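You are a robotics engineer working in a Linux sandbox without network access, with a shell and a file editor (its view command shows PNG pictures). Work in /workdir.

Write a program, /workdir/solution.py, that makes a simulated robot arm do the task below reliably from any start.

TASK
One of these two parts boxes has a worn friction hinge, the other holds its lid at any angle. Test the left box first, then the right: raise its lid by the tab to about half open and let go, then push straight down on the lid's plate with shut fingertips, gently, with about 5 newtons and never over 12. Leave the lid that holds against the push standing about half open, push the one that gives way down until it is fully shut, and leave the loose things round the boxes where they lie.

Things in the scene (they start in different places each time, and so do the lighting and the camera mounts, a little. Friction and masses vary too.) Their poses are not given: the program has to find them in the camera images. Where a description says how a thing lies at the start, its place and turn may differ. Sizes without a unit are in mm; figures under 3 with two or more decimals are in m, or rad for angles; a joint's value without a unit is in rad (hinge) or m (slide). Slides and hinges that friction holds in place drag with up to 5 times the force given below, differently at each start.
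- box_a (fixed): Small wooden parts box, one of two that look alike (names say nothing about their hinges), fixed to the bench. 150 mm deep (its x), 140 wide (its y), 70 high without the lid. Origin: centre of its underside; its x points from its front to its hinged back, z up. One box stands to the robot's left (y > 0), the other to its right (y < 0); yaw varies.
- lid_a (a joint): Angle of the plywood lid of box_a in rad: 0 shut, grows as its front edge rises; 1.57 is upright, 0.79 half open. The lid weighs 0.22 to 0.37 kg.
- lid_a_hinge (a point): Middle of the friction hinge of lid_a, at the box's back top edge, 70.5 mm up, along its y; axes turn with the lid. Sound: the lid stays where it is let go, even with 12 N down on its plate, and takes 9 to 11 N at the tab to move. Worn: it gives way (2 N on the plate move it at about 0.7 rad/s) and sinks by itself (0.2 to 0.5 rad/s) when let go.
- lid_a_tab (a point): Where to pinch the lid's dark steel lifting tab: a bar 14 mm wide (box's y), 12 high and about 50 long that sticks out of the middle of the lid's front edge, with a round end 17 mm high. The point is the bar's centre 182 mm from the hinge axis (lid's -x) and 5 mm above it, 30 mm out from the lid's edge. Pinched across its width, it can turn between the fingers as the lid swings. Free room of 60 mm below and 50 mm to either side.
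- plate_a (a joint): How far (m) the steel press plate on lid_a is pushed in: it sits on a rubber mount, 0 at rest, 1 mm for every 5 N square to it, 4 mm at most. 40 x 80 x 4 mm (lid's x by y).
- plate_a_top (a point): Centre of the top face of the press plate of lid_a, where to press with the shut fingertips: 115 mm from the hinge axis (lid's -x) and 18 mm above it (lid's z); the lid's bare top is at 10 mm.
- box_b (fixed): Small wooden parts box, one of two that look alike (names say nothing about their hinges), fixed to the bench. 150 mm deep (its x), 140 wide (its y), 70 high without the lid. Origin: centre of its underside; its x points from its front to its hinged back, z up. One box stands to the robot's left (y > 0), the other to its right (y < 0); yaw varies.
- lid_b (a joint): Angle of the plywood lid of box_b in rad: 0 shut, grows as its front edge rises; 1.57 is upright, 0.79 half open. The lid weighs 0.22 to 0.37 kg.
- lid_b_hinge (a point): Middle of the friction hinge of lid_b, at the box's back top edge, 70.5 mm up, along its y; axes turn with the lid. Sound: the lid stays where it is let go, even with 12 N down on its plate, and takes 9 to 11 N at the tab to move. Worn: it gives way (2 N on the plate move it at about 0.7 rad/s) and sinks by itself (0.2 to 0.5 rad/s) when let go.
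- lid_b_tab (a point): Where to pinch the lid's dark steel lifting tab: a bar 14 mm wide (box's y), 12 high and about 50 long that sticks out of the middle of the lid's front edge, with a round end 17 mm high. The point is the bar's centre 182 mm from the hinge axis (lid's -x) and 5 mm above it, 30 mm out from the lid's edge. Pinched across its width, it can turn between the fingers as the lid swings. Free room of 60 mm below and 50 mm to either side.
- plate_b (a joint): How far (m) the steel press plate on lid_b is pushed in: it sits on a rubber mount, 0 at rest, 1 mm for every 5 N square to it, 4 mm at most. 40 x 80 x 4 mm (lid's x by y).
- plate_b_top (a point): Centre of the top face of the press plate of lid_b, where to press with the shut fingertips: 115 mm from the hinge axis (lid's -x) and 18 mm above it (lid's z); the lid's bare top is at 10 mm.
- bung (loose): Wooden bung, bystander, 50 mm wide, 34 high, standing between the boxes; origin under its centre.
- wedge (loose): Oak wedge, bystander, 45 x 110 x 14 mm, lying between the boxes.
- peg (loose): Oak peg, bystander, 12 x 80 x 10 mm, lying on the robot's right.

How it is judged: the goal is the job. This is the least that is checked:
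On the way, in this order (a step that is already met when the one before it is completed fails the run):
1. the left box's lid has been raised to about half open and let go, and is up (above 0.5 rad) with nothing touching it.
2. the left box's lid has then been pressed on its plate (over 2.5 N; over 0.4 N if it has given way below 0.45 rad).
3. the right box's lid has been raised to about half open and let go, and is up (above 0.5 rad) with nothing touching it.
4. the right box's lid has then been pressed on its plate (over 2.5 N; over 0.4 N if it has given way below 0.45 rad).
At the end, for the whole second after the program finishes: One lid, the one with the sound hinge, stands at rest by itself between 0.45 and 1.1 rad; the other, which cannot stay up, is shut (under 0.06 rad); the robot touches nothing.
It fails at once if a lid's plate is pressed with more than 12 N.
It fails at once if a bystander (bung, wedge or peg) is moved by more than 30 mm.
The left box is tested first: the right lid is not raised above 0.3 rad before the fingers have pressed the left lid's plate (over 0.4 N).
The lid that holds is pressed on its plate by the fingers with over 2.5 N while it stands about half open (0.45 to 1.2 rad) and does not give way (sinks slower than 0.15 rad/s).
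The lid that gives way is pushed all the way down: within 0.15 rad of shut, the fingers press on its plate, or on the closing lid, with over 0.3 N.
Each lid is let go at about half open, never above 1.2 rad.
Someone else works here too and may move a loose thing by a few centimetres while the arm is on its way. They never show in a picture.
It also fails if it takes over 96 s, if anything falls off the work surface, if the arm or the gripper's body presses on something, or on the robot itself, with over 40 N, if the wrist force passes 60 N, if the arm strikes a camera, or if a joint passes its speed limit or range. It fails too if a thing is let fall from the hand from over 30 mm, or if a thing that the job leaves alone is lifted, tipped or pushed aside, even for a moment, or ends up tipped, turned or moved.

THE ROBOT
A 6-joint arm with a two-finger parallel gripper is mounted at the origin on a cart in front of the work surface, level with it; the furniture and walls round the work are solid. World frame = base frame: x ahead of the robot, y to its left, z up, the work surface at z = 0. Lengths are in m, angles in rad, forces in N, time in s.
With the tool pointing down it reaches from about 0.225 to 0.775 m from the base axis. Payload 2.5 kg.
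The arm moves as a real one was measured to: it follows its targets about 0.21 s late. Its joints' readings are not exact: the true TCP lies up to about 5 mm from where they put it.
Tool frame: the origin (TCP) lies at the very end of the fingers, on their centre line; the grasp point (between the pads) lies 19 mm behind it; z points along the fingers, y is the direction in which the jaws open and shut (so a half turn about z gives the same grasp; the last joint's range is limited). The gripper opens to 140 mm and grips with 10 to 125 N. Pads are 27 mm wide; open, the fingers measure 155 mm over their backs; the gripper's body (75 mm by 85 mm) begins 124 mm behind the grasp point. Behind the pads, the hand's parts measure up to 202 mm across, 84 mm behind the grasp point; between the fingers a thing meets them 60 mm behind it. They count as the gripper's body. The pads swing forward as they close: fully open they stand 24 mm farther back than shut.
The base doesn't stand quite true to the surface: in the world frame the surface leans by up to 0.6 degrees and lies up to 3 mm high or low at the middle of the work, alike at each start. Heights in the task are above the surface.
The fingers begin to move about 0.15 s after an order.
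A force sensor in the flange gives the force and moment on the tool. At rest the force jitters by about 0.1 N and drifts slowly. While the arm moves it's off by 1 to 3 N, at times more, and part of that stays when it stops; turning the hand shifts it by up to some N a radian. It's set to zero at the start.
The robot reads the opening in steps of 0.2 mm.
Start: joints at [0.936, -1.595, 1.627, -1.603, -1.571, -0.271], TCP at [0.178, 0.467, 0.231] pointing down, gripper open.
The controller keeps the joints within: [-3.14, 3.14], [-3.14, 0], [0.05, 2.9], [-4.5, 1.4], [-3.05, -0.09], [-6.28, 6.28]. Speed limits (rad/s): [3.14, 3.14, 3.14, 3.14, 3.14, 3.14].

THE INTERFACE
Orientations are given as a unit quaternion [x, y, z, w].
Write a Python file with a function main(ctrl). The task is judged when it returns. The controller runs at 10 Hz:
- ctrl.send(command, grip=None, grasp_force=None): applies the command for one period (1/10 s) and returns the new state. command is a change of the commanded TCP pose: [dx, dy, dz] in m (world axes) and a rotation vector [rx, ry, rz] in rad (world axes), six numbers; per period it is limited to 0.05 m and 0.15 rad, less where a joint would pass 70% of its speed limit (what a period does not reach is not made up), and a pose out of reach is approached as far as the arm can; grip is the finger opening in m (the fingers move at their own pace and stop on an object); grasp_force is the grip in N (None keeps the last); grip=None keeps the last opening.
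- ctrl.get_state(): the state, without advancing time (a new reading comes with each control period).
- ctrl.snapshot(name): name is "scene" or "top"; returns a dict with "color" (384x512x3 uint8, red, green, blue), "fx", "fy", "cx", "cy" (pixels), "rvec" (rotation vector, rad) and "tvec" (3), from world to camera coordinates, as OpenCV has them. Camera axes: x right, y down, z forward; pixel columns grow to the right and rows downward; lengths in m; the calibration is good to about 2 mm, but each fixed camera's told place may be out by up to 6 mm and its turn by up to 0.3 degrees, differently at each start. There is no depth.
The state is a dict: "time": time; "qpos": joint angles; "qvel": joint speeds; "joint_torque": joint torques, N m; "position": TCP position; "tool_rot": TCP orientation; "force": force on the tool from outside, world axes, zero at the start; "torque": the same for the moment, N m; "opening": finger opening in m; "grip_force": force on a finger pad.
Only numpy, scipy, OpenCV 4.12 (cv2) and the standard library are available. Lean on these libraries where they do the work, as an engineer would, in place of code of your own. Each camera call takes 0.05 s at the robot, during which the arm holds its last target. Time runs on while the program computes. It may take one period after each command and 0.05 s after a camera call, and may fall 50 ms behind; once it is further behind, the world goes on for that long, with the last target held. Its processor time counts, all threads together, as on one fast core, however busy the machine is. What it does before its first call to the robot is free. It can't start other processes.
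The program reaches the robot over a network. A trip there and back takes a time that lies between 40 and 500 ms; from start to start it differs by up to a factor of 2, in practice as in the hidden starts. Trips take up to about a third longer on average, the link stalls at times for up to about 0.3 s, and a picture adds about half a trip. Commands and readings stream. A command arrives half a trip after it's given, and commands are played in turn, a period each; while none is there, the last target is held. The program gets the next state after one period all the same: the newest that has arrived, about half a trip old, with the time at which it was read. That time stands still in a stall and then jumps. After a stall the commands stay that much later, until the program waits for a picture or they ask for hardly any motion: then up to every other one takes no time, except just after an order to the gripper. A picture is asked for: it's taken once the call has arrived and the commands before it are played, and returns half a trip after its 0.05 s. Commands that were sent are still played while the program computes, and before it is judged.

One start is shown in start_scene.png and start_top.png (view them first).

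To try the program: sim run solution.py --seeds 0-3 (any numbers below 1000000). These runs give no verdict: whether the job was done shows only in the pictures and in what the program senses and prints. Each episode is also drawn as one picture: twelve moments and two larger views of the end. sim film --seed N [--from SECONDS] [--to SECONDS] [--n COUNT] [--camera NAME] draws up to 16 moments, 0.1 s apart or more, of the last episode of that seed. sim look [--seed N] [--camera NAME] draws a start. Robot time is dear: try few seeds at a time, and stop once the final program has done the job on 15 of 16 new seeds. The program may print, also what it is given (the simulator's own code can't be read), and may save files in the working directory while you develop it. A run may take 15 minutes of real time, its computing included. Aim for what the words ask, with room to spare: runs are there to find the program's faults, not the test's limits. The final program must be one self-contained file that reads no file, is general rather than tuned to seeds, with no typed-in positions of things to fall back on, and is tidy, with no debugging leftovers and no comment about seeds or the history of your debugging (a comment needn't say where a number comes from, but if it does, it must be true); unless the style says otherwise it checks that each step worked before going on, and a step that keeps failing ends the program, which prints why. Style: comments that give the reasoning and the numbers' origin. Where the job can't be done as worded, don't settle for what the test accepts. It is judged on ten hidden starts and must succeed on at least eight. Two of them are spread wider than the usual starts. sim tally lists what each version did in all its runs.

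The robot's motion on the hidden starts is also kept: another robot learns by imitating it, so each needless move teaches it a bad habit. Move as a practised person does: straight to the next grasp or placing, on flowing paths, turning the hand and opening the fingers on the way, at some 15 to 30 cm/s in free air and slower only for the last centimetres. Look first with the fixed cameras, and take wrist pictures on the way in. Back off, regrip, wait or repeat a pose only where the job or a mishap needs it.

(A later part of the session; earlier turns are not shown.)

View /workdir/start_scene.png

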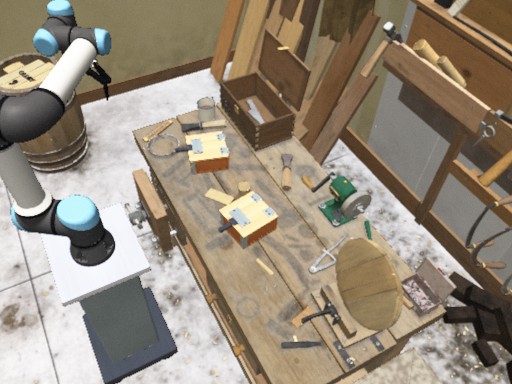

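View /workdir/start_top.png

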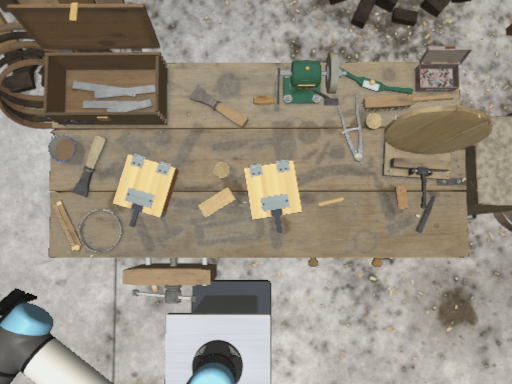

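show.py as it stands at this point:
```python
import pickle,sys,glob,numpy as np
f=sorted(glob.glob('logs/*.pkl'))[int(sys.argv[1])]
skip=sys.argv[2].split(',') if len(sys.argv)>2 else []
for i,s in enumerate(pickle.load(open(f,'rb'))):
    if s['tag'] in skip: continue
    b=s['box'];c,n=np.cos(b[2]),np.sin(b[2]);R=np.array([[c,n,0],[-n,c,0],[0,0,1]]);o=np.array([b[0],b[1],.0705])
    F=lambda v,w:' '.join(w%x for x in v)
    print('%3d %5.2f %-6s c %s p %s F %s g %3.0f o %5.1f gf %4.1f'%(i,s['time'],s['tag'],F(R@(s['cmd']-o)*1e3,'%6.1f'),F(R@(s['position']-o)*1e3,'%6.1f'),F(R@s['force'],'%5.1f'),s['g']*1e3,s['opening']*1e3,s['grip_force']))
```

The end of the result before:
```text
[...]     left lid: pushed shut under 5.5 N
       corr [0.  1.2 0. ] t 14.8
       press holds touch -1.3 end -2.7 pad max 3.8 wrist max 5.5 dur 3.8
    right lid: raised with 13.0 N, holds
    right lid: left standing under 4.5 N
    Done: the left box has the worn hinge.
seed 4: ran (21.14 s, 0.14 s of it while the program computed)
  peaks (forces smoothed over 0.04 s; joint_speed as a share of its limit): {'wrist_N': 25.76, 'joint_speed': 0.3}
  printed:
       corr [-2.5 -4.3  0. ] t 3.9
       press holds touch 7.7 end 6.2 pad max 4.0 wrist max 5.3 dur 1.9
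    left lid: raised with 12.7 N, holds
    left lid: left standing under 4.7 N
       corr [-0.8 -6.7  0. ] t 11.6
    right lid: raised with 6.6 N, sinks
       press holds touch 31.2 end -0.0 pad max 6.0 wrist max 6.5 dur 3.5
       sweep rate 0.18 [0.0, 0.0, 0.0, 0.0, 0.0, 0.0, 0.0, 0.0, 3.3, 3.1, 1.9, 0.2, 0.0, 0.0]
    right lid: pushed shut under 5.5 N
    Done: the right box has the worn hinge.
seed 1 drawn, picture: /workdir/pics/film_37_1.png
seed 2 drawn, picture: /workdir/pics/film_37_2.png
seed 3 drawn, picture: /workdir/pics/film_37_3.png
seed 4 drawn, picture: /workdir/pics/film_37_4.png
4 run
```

```bash
cd /workdir; for i in -1 -2 -3 -4; do python3 show.py $i | wc -l; done; python3 show.py -1 | cut -c1-105 | awk 'NR>20'; sim film --seed 4 --from 14 --to 17.5 --n 12
```

```text
188
223
212
193
 20  2.72 reach_ c -186.0    0.0   -2.6 p -205.0    4.8   65.0 F  -1.6   7.1   0.8 g  64 o  64.0 gf  0.0
 21  2.82 reach_ c -186.0   -0.0   -8.0 p -194.7    2.5   42.8 F  -1.1   7.1   0.5 g  64 o  64.0 gf  0.0
 22  2.92 reach_ c -186.0   -0.0   -8.0 p -189.5    1.2   23.0 F  -1.5   7.9   0.1 g  64 o  64.0 gf  0.0
 23  3.01 pinch  c -186.0   -0.0   -8.0 p -187.5    0.5    9.1 F  -1.9   7.5  -0.5 g   0 o  64.0 gf  0.0
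 24  3.11 pinch  c -186.0   -0.0   -8.0 p -186.6    0.2   -0.4 F  -1.9   7.2  -0.0 g   0 o  64.0 gf  0.0
 25  3.22 pinch  c -186.0   -0.0   -8.0 p -186.2    0.1   -5.1 F  -1.7   7.7   0.3 g   0 o  64.0 gf  0.0
 26  3.30 pinch  c -186.0   -0.0   -8.0 p -186.1    0.0   -6.7 F  -1.5   7.4   0.7 g   0 o  47.9 gf  0.0
 27  3.38 pinch  c -186.0   -0.0   -8.0 p -186.1   -0.0   -7.4 F  -1.5   7.8   0.6 g   0 o  29.3 gf  0.0
 28  3.52 pinch  c -186.0   -0.0   -8.0 p -185.9   -1.7   -7.7 F  -7.8 -11.2  16.2 g   0 o  18.8 gf  9.4
 29  3.62 pinch  c -186.0   -0.0   -8.0 p -185.9    3.3   -7.7 F  -7.8 -11.2  16.2 g   0 o  18.8 gf  9.4
 30  3.69 pinch  c -186.0   -0.0   -8.0 p -185.9    3.3   -7.7 F  -7.6 -11.2  16.3 g   0 o  18.8 gf  9.4
 31  3.79 pinch  c -186.0   -0.0   -8.0 p -185.9    2.9   -7.7 F  -7.8 -10.7  16.2 g   0 o  18.0 gf  9.4
 32  3.90 pinch  c -186.0   -0.0   -8.0 p -185.9    0.7   -7.7 F  -7.9 -11.2  15.6 g   0 o  13.8 gf 10.3
 33  3.97 lift   c -186.0   -0.0   -8.0 p -185.9    0.4   -7.7 F  -5.3  -1.1   9.3 g   0 o  13.8 gf  9.6
 34  3.97 lift   c -185.8   -0.0   -3.0 p -185.9    0.4   -7.7 F  -5.3  -1.1   9.3 g   0 o  13.8 gf  9.6
 35  4.21 lift   c -184.9   -0.0    7.7 p -185.9    0.2   -7.7 F  -3.3   6.4   5.2 g   0 o  13.6 gf  9.7
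 36  4.31 lift   c -183.2   -0.0   19.8 p -185.9    0.1   -7.6 F  -4.0   6.2   7.2 g   0 o  12.7 gf 31.8
 37  4.42 lift   c -180.6    0.0   31.7 p -185.9    0.1   -7.6 F  -3.0   7.0   4.5 g   0 o  12.7 gf 31.6
 38  4.51 lift   c -177.3   -0.0   43.4 p -186.0   -0.0   -6.9 F   3.4  12.0 -11.1 g   0 o  12.7 gf 30.1
 39  4.60 lift   c -173.2    0.0   54.9 p -185.8   -0.0   -3.1 F   3.5  12.1 -13.4 g   0 o  12.7 gf 29.9
 40  4.71 lift   c -168.4   -0.0   66.1 p -185.1   -0.0    5.4 F   1.9  11.2 -13.1 g   0 o  12.7 gf 29.8
 41  4.82 lift   c -162.7    0.1   77.0 p -183.5   -0.1   16.5 F  -0.1   9.9 -12.2 g   0 o  12.7 gf 29.7
 42  4.92 lift   c -156.4    0.1   87.5 p -181.4   -0.1   27.7 F  -2.2   9.7 -12.4 g   0 o  12.7 gf 29.7
 43  4.99 lift   c -149.4    0.2   97.5 p -179.3   -0.1   36.3 F  -3.5   8.4 -12.5 g   0 o  12.7 gf 29.7
 44  5.08 lift   c -141.8    0.2  107.1 p -176.1   -0.2   46.7 F  -5.5   8.6 -12.0 g   0 o  12.7 gf 29.7
 45  5.21 lift   c -133.6    0.2  116.1 p -170.7   -0.2   60.7 F  -7.6   6.3 -10.9 g   0 o  12.7 gf 29.7
 46  5.32 lift   c -126.0    0.2  123.6 p -165.2   -0.3   72.4 F -11.0   4.4  -8.6 g   0 o  12.7 gf 29.8
 47  5.41 lift   c -122.3    0.1  127.0 p -159.9   -0.3   82.1 F -13.9   3.0  -7.3 g   0 o  12.7 gf 30.0
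 48  5.52 lift   c -122.5    0.0  127.1 p -152.8   -0.3   93.1 F -16.8   1.4  -5.0 g   0 o  12.7 gf 30.2
 49  5.62 lift   c -122.7   -0.1  127.2 p -145.6   -0.3  102.9 F -19.4  -0.2  -1.6 g   0 o  12.7 gf 30.5
 50  5.71 lift   c -122.9   -0.3  127.4 p -138.7   -0.4  111.1 F -19.8  -1.3   1.1 g   0 o  12.7 gf 30.7
 51  5.80 let_go c -122.9   -0.3  127.4 p -132.4   -0.4  118.0 F -19.3  -1.4   1.5 g  34 o  12.7 gf 30.8
 52  5.88 let_go c -120.1   -0.3  130.2 p -128.8   -0.5  121.7 F -17.0  -0.4  -0.5 g  34 o  12.7 gf 30.7
 53  6.02 let_go c -112.8   -0.3  135.9 p -125.6   -0.6  124.9 F -12.4   3.2  -5.0 g  34 o  12.7 gf 30.2
 54  6.12 let_go c  -99.6   -0.3  142.2 p -124.5   -0.6  125.8 F  -1.7   8.2  -0.6 g  34 o  16.7 gf  0.0
 55  6.21 let_go c  -79.8   -0.2  142.6 p -122.4   -0.3  127.8 F  -2.2   7.6  -0.6 g  34 o  33.6 gf  0.0
 56  6.32 let_go c  -64.0   -0.1  130.9 p -118.9   -0.3  130.9 F  -2.7   6.7  -0.4 g   0 o  34.1 gf  0.0
 57  6.41 let_go c  -58.2   -0.0  117.5 p -112.4   -0.2  135.1 F  -2.3   7.5  -0.3 g   0 o  34.1 gf  0.0
 58  6.51 let_go c  -56.9   -0.0  108.4 p -100.4    0.0  139.3 F  -2.6   7.5   0.2 g   0 o  34.1 gf  0.0
 59  6.60 let_go c  -56.8    0.0  104.5 p  -86.3    0.2  138.9 F  -2.0   7.6   1.1 g   0 o  33.0 gf  0.0
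 60  6.72 press  c  -56.8    0.0  104.5 p  -71.1    0.2  130.5 F  -1.5   7.3   0.2 g   0 o   5.4 gf  0.0
 61  6.82 press  c  -56.8    0.0  104.5 p  -63.3    0.0  120.7 F  -1.6   7.7  -0.5 g   0 o   0.0 gf  0.0
 62  6.92 press  c  -56.8    0.0  104.5 p  -59.6   -0.0  112.6 F  -1.6   7.4   0.2 g   0 o   0.0 gf  0.0
 63  6.99 press  c  -56.8    0.0  104.5 p  -58.2   -0.0  108.8 F  -1.2   7.4   0.1 g   0 o   0.0 gf  0.0
 64  7.08 press  c  -56.8    0.0  104.5 p  -57.5   -0.0  106.5 F  -1.8   7.0   0.5 g   0 o   0.0 gf  0.0
 65  7.21 press  c  -56.8    0.0  104.2 p  -57.0   -0.0  105.1 F  -1.6   7.1   0.5 g   0 o   0.0 gf  0.0
 66  7.31 press  c  -56.8    0.0  103.2 p  -56.8   -0.0  104.7 F  -1.5   7.4   0.6 g   0 o   0.0 gf  0.0
 67  7.42 press  c  -56.8    0.0  102.4 p  -56.8   -0.0  104.5 F  -1.7   7.4   0.4 g   0 o   0.0 gf  0.0
 68  7.51 press  c  -56.8    0.0  102.1 p  -56.7    0.0  104.2 F  -1.7   7.6   1.1 g   0 o   0.0 gf  0.3
 69  7.62 press  c  -56.8    0.0  102.0 p  -56.7    0.0  103.6 F  -1.8   7.0   2.9 g   0 o  -0.0 gf  0.9
 70  7.71 press  c  -56.8    0.0  102.0 p  -56.6    0.1  103.2 F  -1.7   7.1   4.5 g   0 o  -0.0 gf  1.4
 71  7.82 press  c  -56.8    0.0  102.0 p  -56.5    0.1  102.9 F  -1.4   7.2   5.4 g   0 o  -0.0 gf  1.7
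 72  7.90 press  c  -56.8    0.0  102.0 p  -56.5    0.1  102.7 F  -1.6   7.4   5.4 g   0 o  -0.0 gf  1.9
 73  8.01 press  c  -56.8    0.0  102.0 p  -56.5    0.1  102.6 F  -1.8   7.0   5.8 g   0 o  -0.0 gf  1.9
 74  8.07 press  c  -56.8    0.0  102.2 p  -56.5    0.1  102.6 F  -1.9   7.0   5.7 g   0 o  -0.0 gf  2.0
 75  8.21 press  c  -56.8    0.0  102.2 p  -56.5    0.1  102.6 F  -1.9   7.1   5.8 g   0 o  -0.0 gf  2.0
 76  8.32 press  c  -56.8    0.0  102.2 p  -56.5    0.1  102.6 F  -1.8   7.5   5.3 g   0 o  -0.0 gf  1.9
 77  8.41 press  c  -56.8    0.0  102.0 p  -56.5    0.1  102.7 F  -1.7   7.2   5.4 g   0 o  -0.0 gf  1.9
 78  8.51 press  c  -56.8    0.0  102.0 p  -56.5    0.1  102.7 F  -1.4   7.5   5.1 g   0 o  -0.0 gf  1.8
 79  8.62 reach_ c   13.4  258.8  108.4 p   13.8  258.9  102.7 F   3.8   6.4   5.5 g   0 o  -0.0 gf  1.9
 80  8.70 reach_ c   12.3  257.4  120.8 p   13.8  258.9  102.7 F   3.6   6.6   5.3 g   0 o  -0.0 gf  1.9
 81  8.80 reach_ c    8.8  252.7  138.6 p   13.8  258.8  103.1 F   6.0   5.6   1.1 g   0 o  -0.0 gf  1.2
 82  8.91 reach_ c    0.8  242.4  160.0 p   13.3  258.7  106.9 F   3.9   7.0  -0.7 g   0 o  -0.0 gf  0.0
 83  9.02 reach_ c  -10.9  227.3  178.9 p   12.3  257.3  116.7 F   3.9   6.7  -1.3 g   0 o  -0.0 gf  0.0
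 84  9.11 reach_ c  -24.6  209.4  193.6 p    9.8  253.9  129.7 F   3.9   6.8  -0.1 g   0 o  -0.0 gf  0.0
 85  9.22 reach_ c  -39.8  189.8  204.2 p    3.7  245.4  149.0 F   4.1   7.0   0.2 g   0 o  -0.0 gf  0.0
 86  9.32 reach_ c  -55.7  169.1  210.8 p   -5.4  233.1  167.2 F   3.8   7.5   0.0 g   0 o  -0.0 gf  0.0
 87  9.41 reach_ c  -72.0  147.9  213.6 p  -16.2  218.7  181.9 F   3.6   7.6   0.3 g  64 o  -0.0 gf  0.0
 88  9.50 reach_ c  -88.4  126.6  212.6 p  -28.7  202.4  193.9 F   3.0   6.5   0.1 g  64 o  -0.0 gf  0.0
 89  9.60 reach_ c -104.6  105.6  207.8 p  -43.6  183.0  203.4 F   2.8   6.8   0.7 g  64 o  -0.0 gf  0.0
 90  9.72 reach_ c -120.1   85.5  199.0 p  -61.9  159.0  209.7 F   2.5   6.7   1.2 g  64 o  20.3 gf  0.0
 91  9.82 reach_ c -134.6   66.7  186.3 p  -78.0  138.1  211.0 F   2.4   5.7   0.5 g  64 o  45.4 gf  0.0
 92  9.91 reach_ c -147.7   49.7  170.0 p  -92.8  118.9  208.8 F   1.1   6.0   0.9 g  64 o  63.5 gf  0.0
 93 10.01 reach_ c -158.9   35.1  150.4 p -108.4   98.6  202.6 F   1.5   5.5   1.2 g  64 o  64.0 gf  0.0
 94 10.11 reach_ c -168.2   23.1  128.1 p -123.3   79.2  192.6 F   1.0   5.5   0.1 g  64 o  64.0 gf  0.0
 95 10.22 reach_ c -175.3   13.9  103.9 p -138.1   60.0  177.5 F   1.8   6.2   1.3 g  64 o  64.0 gf  0.0
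 96 10.31 reach_ c -180.5    7.2   78.3 p -149.2   45.5  161.6 F   1.4   4.8   0.3 g  64 o  64.0 gf  0.0
 97 10.40 reach_ c -183.8    2.9   51.9 p -158.8   33.0  143.2 F   0.7   6.0   0.6 g  64 o  64.0 gf  0.0
 98 10.52 reach_ c -185.4    0.8   27.4 p -168.7   20.1  116.9 F   0.5   4.8  -0.5 g  64 o  64.0 gf  0.0
 99 10.61 reach_ c -185.9    0.1    9.3 p -174.6   12.4   94.4 F   0.4   4.6   0.4 g  64 o  64.0 gf  0.0
100 10.70 reach_ c -186.0    0.0   -2.4 p -178.9    6.8   71.3 F   0.8   4.0   0.1 g  64 o  64.0 gf  0.0
101 10.82 reach_ c -186.0   -0.0   -8.0 p -182.5    2.6   43.1 F   0.5   4.4  -0.6 g  64 o  64.0 gf  0.0
102 10.90 reach_ c -186.0   -0.0   -8.0 p -184.1    1.1   25.9 F  -0.1   4.8  -0.2 g  64 o  64.0 gf  0.0
103 11.02 pinch  c -186.0   -0.0   -8.0 p -185.3    0.3    8.1 F   0.9   4.8   0.1 g   0 o  64.0 gf  0.0
104 11.11 pinch  c -186.0   -0.0   -8.0 p -185.7    0.2   -0.4 F   0.5   4.7  -0.4 g   0 o  64.0 gf  0.0
105 11.22 pinch  c -186.0   -0.0   -8.0 p -185.9    0.1   -5.1 F   0.6   4.6   0.6 g   0 o  64.0 gf  0.0
106 11.32 pinch  c -186.0   -0.0   -8.0 p -186.0    0.0   -6.9 F   0.6   4.8   0.1 g   0 o  43.7 gf  0.0
107 11.41 pinch  c -186.0   -0.0   -8.0 p -186.0    0.0   -7.5 F   0.5   0.1   1.8 g   0 o  20.9 gf  5.8
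108 11.50 pinch  c -186.0   -0.0   -8.0 p -185.9   -2.6   -7.0 F   2.1 -14.6  -2.2 g   0 o  14.8 gf  9.7
109 11.62 pinch  c -186.0   -0.0   -8.0 p -185.9    1.1   -7.0 F   1.6 -14.4  -1.4 g   0 o  14.4 gf  9.7
110 11.72 lift   c -186.0   -0.0   -8.0 p -185.9    1.1   -7.0 F   1.8 -14.3  -1.4 g   0 o  14.4 gf  9.7
111 11.82 lift   c -185.8    0.0   -3.0 p -185.9    0.6   -7.1 F   1.6 -11.5  -1.1 g   0 o  12.5 gf 32.9
112 11.92 lift   c -184.9    0.0    7.7 p -185.9    0.2   -7.3 F  -1.1  -0.6   7.0 g   0 o  12.5 gf 33.5
113 12.02 lift   c -183.2   -0.0   19.8 p -186.0    0.1   -6.9 F   2.3   0.4  -2.7 g   0 o  12.5 gf 32.5
114 12.10 lift   c -180.6   -0.0   31.7 p -185.9    0.1   -4.5 F   3.4   0.7  -5.7 g   0 o  12.5 gf 32.3
115 12.22 lift   c -177.3   -0.0   43.4 p -185.3    0.0    3.5 F   2.1   1.7  -7.1 g   0 o  12.5 gf 32.1
116 12.30 lift   c -173.2   -0.1   54.9 p -184.3   -0.1   11.6 F  -0.2   1.6  -7.1 g   0 o  12.5 gf 32.1
117 12.42 lift   c -168.3   -0.2   66.1 p -182.2   -0.2   24.4 F  -2.2   1.6  -6.6 g   0 o  12.5 gf 32.0
118 12.49 lift   c -162.8   -0.2   77.0 p -180.2   -0.3   33.0 F  -3.4   1.1  -6.2 g   0 o  12.5 gf 32.0
119 12.58 lift   c -156.6   -0.3   87.5 p -177.2   -0.4   43.5 F  -4.1   1.7  -5.6 g   0 o  12.5 gf 32.0
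120 12.71 lift   c -149.8   -0.4   97.6 p -172.0   -0.5   57.7 F  -6.0   1.8  -4.5 g   0 o  12.5 gf 32.0
121 12.78 lift   c -142.3   -0.5  107.2 p -168.8   -0.6   65.1 F  -6.6   1.7  -3.7 g   0 o  12.5 gf 32.1
122 12.92 lift   c -134.2   -0.5  116.3 p -160.9   -0.8   80.4 F  -8.3   1.8  -2.2 g   0 o  12.5 gf 32.3
123 13.01 lift   c -126.7   -0.6  123.9 p -155.1   -0.9   89.9 F  -8.3   2.1  -0.9 g   0 o  12.5 gf 32.4
124 13.12 lift   c -123.1   -0.7  127.3 p -147.5   -1.0  100.7 F  -8.8   2.1  -1.0 g   0 o  12.5 gf 32.5
125 13.18 lift   c -123.3   -0.7  127.4 p -142.5   -1.1  107.0 F  -8.3   2.0   0.0 g   0 o  12.5 gf 32.7
126 13.32 lift   c -123.4   -0.8  127.5 p -132.8   -1.3  117.9 F  -7.1   2.2   0.9 g   0 o  12.5 gf 32.7
127 13.40 lift   c -123.5   -0.9  127.6 p -128.5   -1.3  122.4 F  -5.2   1.2  -0.5 g   0 o  12.5 gf 32.7
128 13.51 let_go c -123.5   -0.9  127.6 p -125.6   -1.3  125.3 F  -2.4   0.1  -2.9 g  34 o  12.5 gf 32.6
129 13.60 let_go c -120.6   -0.9  130.4 p -124.6   -1.3  126.4 F  -0.9  -0.1  -4.5 g  34 o  12.5 gf 32.4
130 13.72 let_go c -113.3   -0.8  136.1 p -124.1   -1.3  126.9 F   0.5  -0.3  -5.9 g  34 o  12.5 gf 32.3
131 13.80 let_go c -100.0   -0.7  142.4 p -123.4   -0.9  127.6 F   0.3   4.8  -0.4 g  34 o  28.6 gf  0.0
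132 13.88 let_go c  -80.1   -0.5  142.7 p -121.9   -0.8  129.0 F  -0.0   4.8  -0.6 g  34 o  34.1 gf  0.0
133 14.02 let_go c  -64.1   -0.2  131.0 p -115.0   -0.9  134.1 F  -0.6   4.8   0.4 g   0 o  34.1 gf  0.0
134 14.11 let_go c  -58.3   -0.0  117.6 p -105.4   -1.0  138.4 F   0.4   5.2  -0.3 g   0 o  34.1 gf  0.0
135 14.21 let_go c  -56.9   -0.0  108.4 p  -90.6   -1.1  139.8 F   0.1   4.6   1.4 g   0 o  34.1 gf  0.0
136 14.32 let_go c  -56.8    0.0  104.5 p  -75.1   -0.8  133.8 F   0.9   4.9   0.4 g   0 o  13.8 gf  0.0
137 14.68 push_s c  -60.1   -0.0  101.6 p  -57.7    0.0  107.2 F   0.5   5.1   0.2 g   0 o   0.0 gf  0.0
138 14.76 push_s c  -67.3   -0.0   94.6 p  -57.2    0.0  105.8 F   0.7   4.3   0.5 g   0 o   0.0 gf  0.0
139 14.88 push_s c  -75.7   -0.0   84.9 p  -57.9   -0.0  104.0 F   1.1   4.8   0.3 g   0 o   0.0 gf  0.0
140 14.97 push_s c  -83.1    0.0   74.6 p  -60.0   -0.1  101.7 F   1.4   4.5   0.6 g   0 o   0.0 gf  0.0
141 15.07 push_s c  -89.6   -0.0   63.6 p  -64.4   -0.1   97.2 F   1.2   4.4   0.5 g   0 o   0.0 gf  0.0
142 15.18 push_s c  -95.0   -0.0   52.0 p  -72.1   -0.2   88.4 F   0.7   4.5  -0.1 g   0 o   0.0 gf  0.0
143 15.27 push_s c  -99.4    0.0   40.0 p  -77.9   -0.2   80.7 F   0.9   4.5   0.7 g   0 o   0.0 gf  0.0
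144 15.34 push_s c -102.1    0.0   30.3 p  -82.9   -0.2   73.3 F   1.4   4.2   0.7 g   0 o   0.0 gf  0.0
145 15.48 push_s c -103.0   -0.0   26.0 p  -91.1   -0.3   58.5 F  -1.5   5.6   4.8 g   0 o  -0.0 gf  1.7
146 15.57 press  c -103.0   -0.0   26.0 p  -95.2   -0.3   49.2 F  -1.6   5.1   4.2 g   0 o  -0.0 gf  1.5
147 15.68 press  c -103.0   -0.0   26.0 p  -99.3   -0.2   38.2 F  -1.0   4.9   2.6 g   0 o  -0.0 gf  1.0
148 15.78 press  c -103.0   -0.0   26.0 p -101.5   -0.0   31.1 F   0.4   4.5   0.4 g   0 o  -0.0 gf  0.1
149 15.88 press  c -103.0   -0.0   26.0 p -102.4   -0.0   28.1 F   0.6   4.0   0.7 g   0 o  -0.0 gf  0.0
150 15.97 press  c -103.0   -0.0   26.0 p -102.8    0.0   26.8 F   0.7   4.7   0.3 g   0 o  -0.0 gf  0.0
151 16.08 press  c -103.0   -0.0   25.1 p -102.9    0.0   26.3 F   0.7   4.7   0.7 g   0 o  -0.0 gf  0.0
152 16.18 press  c -103.0   -0.0   24.5 p -103.0   -0.0   26.1 F   0.7   4.8   0.5 g   0 o  -0.0 gf  0.0
153 16.26 press  c -103.0   -0.0   24.3 p -103.0   -0.0   26.0 F   0.9   4.6   0.6 g   0 o  -0.0 gf  0.0
154 16.38 press  c -103.0   -0.0   24.2 p -103.0   -0.0   25.4 F   0.6   4.5   0.3 g   0 o  -0.0 gf  0.0
155 16.46 press  c -103.0   -0.0   23.6 p -103.0   -0.0   25.0 F   0.4   4.6   0.3 g   0 o  -0.0 gf  0.0
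156 16.58 press  c -103.0   -0.0   23.2 p -103.0    0.0   24.5 F   0.8   4.4   0.3 g   0 o  -0.0 gf  0.0
157 16.68 press  c -103.0   -0.0   22.8 p -103.0   -0.0   24.3 F   0.6   4.4   0.7 g   0 o  -0.0 gf  0.0
158 16.77 press  c -103.0   -0.0   22.6 p -103.0   -0.0   23.9 F   1.2   4.6   0.4 g   0 o  -0.0 gf  0.0
159 16.87 press  c -103.0   -0.0   22.2 p -103.0   -0.0   23.5 F   0.7   4.6   0.6 g   0 o  -0.0 gf  0.0
160 16.98 press  c -103.0   -0.0   21.8 p -103.0    0.0   23.1 F   0.6   4.5   0.7 g   0 o  -0.0 gf  0.0
161 17.07 press  c -103.0   -0.0   21.3 p -103.0   -0.0   22.8 F   0.5   4.6   0.7 g   0 o  -0.0 gf  0.0
162 17.18 press  c -103.0   -0.0   21.0 p -103.0   -0.0   22.4 F   0.4   4.9   0.5 g   0 o  -0.0 gf  0.0
163 17.27 press  c -103.0   -0.0   20.6 p -103.0   -0.0   22.1 F   0.4   4.3   0.7 g   0 o  -0.0 gf  0.0
164 17.38 press  c -103.0   -0.0   20.3 p -103.0   -0.0   21.6 F   0.5   4.8   0.7 g   0 o  -0.0 gf  0.0
165 17.48 press  c -103.0   -0.0   19.8 p -103.0   -0.0   21.2 F   0.7   4.6   0.6 g   0 o  -0.0 gf  0.0
166 17.57 press  c -103.0   -0.0   19.5 p -103.0    0.0   20.9 F   1.1   4.8   0.7 g   0 o  -0.0 gf  0.0
167 17.68 press  c -103.0   -0.0   19.1 p -103.0   -0.0   20.5 F   0.9   4.5   0.7 g   0 o  -0.0 gf  0.0
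168 17.77 press  c -103.0   -0.0   18.8 p -103.0    0.0   20.1 F   1.2   4.7   0.6 g   0 o  -0.0 gf  0.0
169 17.88 press  c -103.0   -0.0   18.4 p -103.0    0.0   19.7 F   0.7   4.9   0.5 g   0 o  -0.0 gf  0.0
170 17.98 press  c -103.0   -0.0   17.9 p -103.0    0.0   19.4 F   0.8   4.9   0.5 g   0 o  -0.0 gf  0.0
171 18.08 press  c -103.0   -0.0   17.6 p -103.0   -0.0   19.0 F   0.7   4.9   1.5 g   0 o   0.0 gf  0.5
172 18.18 press  c -103.0   -0.0   17.5 p -103.0   -0.0   18.7 F   0.1   5.0   2.8 g   0 o   0.0 gf  1.1
173 18.28 press  c -103.0   -0.0   17.5 p -103.0   -0.0   18.4 F  -0.2   5.5   3.9 g   0 o   0.0 gf  1.9
174 18.38 press  c -103.0   -0.0   17.5 p -103.0   -0.0   18.1 F  -0.7   5.8   5.4 g   0 o   0.0 gf  2.4
175 18.46 press  c -103.0   -0.0   17.5 p -103.0   -0.0   18.0 F  -1.2   5.9   6.1 g   0 o   0.0 gf  2.7
176 18.55 press  c -103.0   -0.0   17.6 p -103.0   -0.0   17.9 F  -1.0   5.9   6.3 g   0 o   0.0 gf  2.9
177 18.66 press  c -103.0   -0.0   17.6 p -103.0   -0.0   17.9 F  -1.3   6.1   6.2 g   0 o   0.0 gf  3.0
178 18.78 press  c -103.0   -0.0   17.6 p -103.0   -0.0   17.9 F  -1.3   6.0   6.4 g   0 o   0.0 gf  3.0
179 18.88 press  c -103.0   -0.0   17.6 p -103.0   -0.0   17.9 F  -1.3   6.1   6.6 g   0 o   0.0 gf  2.9
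180 18.98 press  c -103.0   -0.0   17.7 p -103.0   -0.0   18.0 F  -1.2   5.8   6.1 g   0 o   0.0 gf  2.8
181 19.08 withdr c -103.0   -0.0   21.6 p -103.0   -0.0   18.0 F  -1.0   5.7   6.3 g   0 o   0.0 gf  2.8
182 19.18 withdr c -103.0   -0.0   31.6 p -103.0   -0.0   18.0 F  -1.3   6.2   6.0 g   0 o   0.0 gf  2.8
183 19.28 withdr c -103.0   -0.0   47.7 p -103.0   -0.0   18.5 F  -0.4   5.2   3.0 g   0 o   0.0 gf  1.5
184 19.38 withdr c -103.0   -0.0   63.7 p -103.1    0.1   21.4 F   0.6   4.4  -0.5 g   0 o   0.0 gf  0.0
185 19.48 withdr c -103.0   -0.0   73.7 p -103.1    0.1   28.8 F   0.6   4.6  -1.2 g   0 o   0.0 gf  0.0
186 19.57 withdr c -103.0   -0.0   77.7 p -102.9   -0.1   39.6 F   0.4   4.9  -0.6 g   0 o   0.0 gf  0.0
187 19.68 withdr c -103.0   -0.0   77.7 p -102.8   -0.2   53.2 F   1.0   4.2   0.4 g   0 o   0.0 gf  0.0
picture: /workdir/pics/part_0_4.png
```

View /workdir/pics/part_0_4.png

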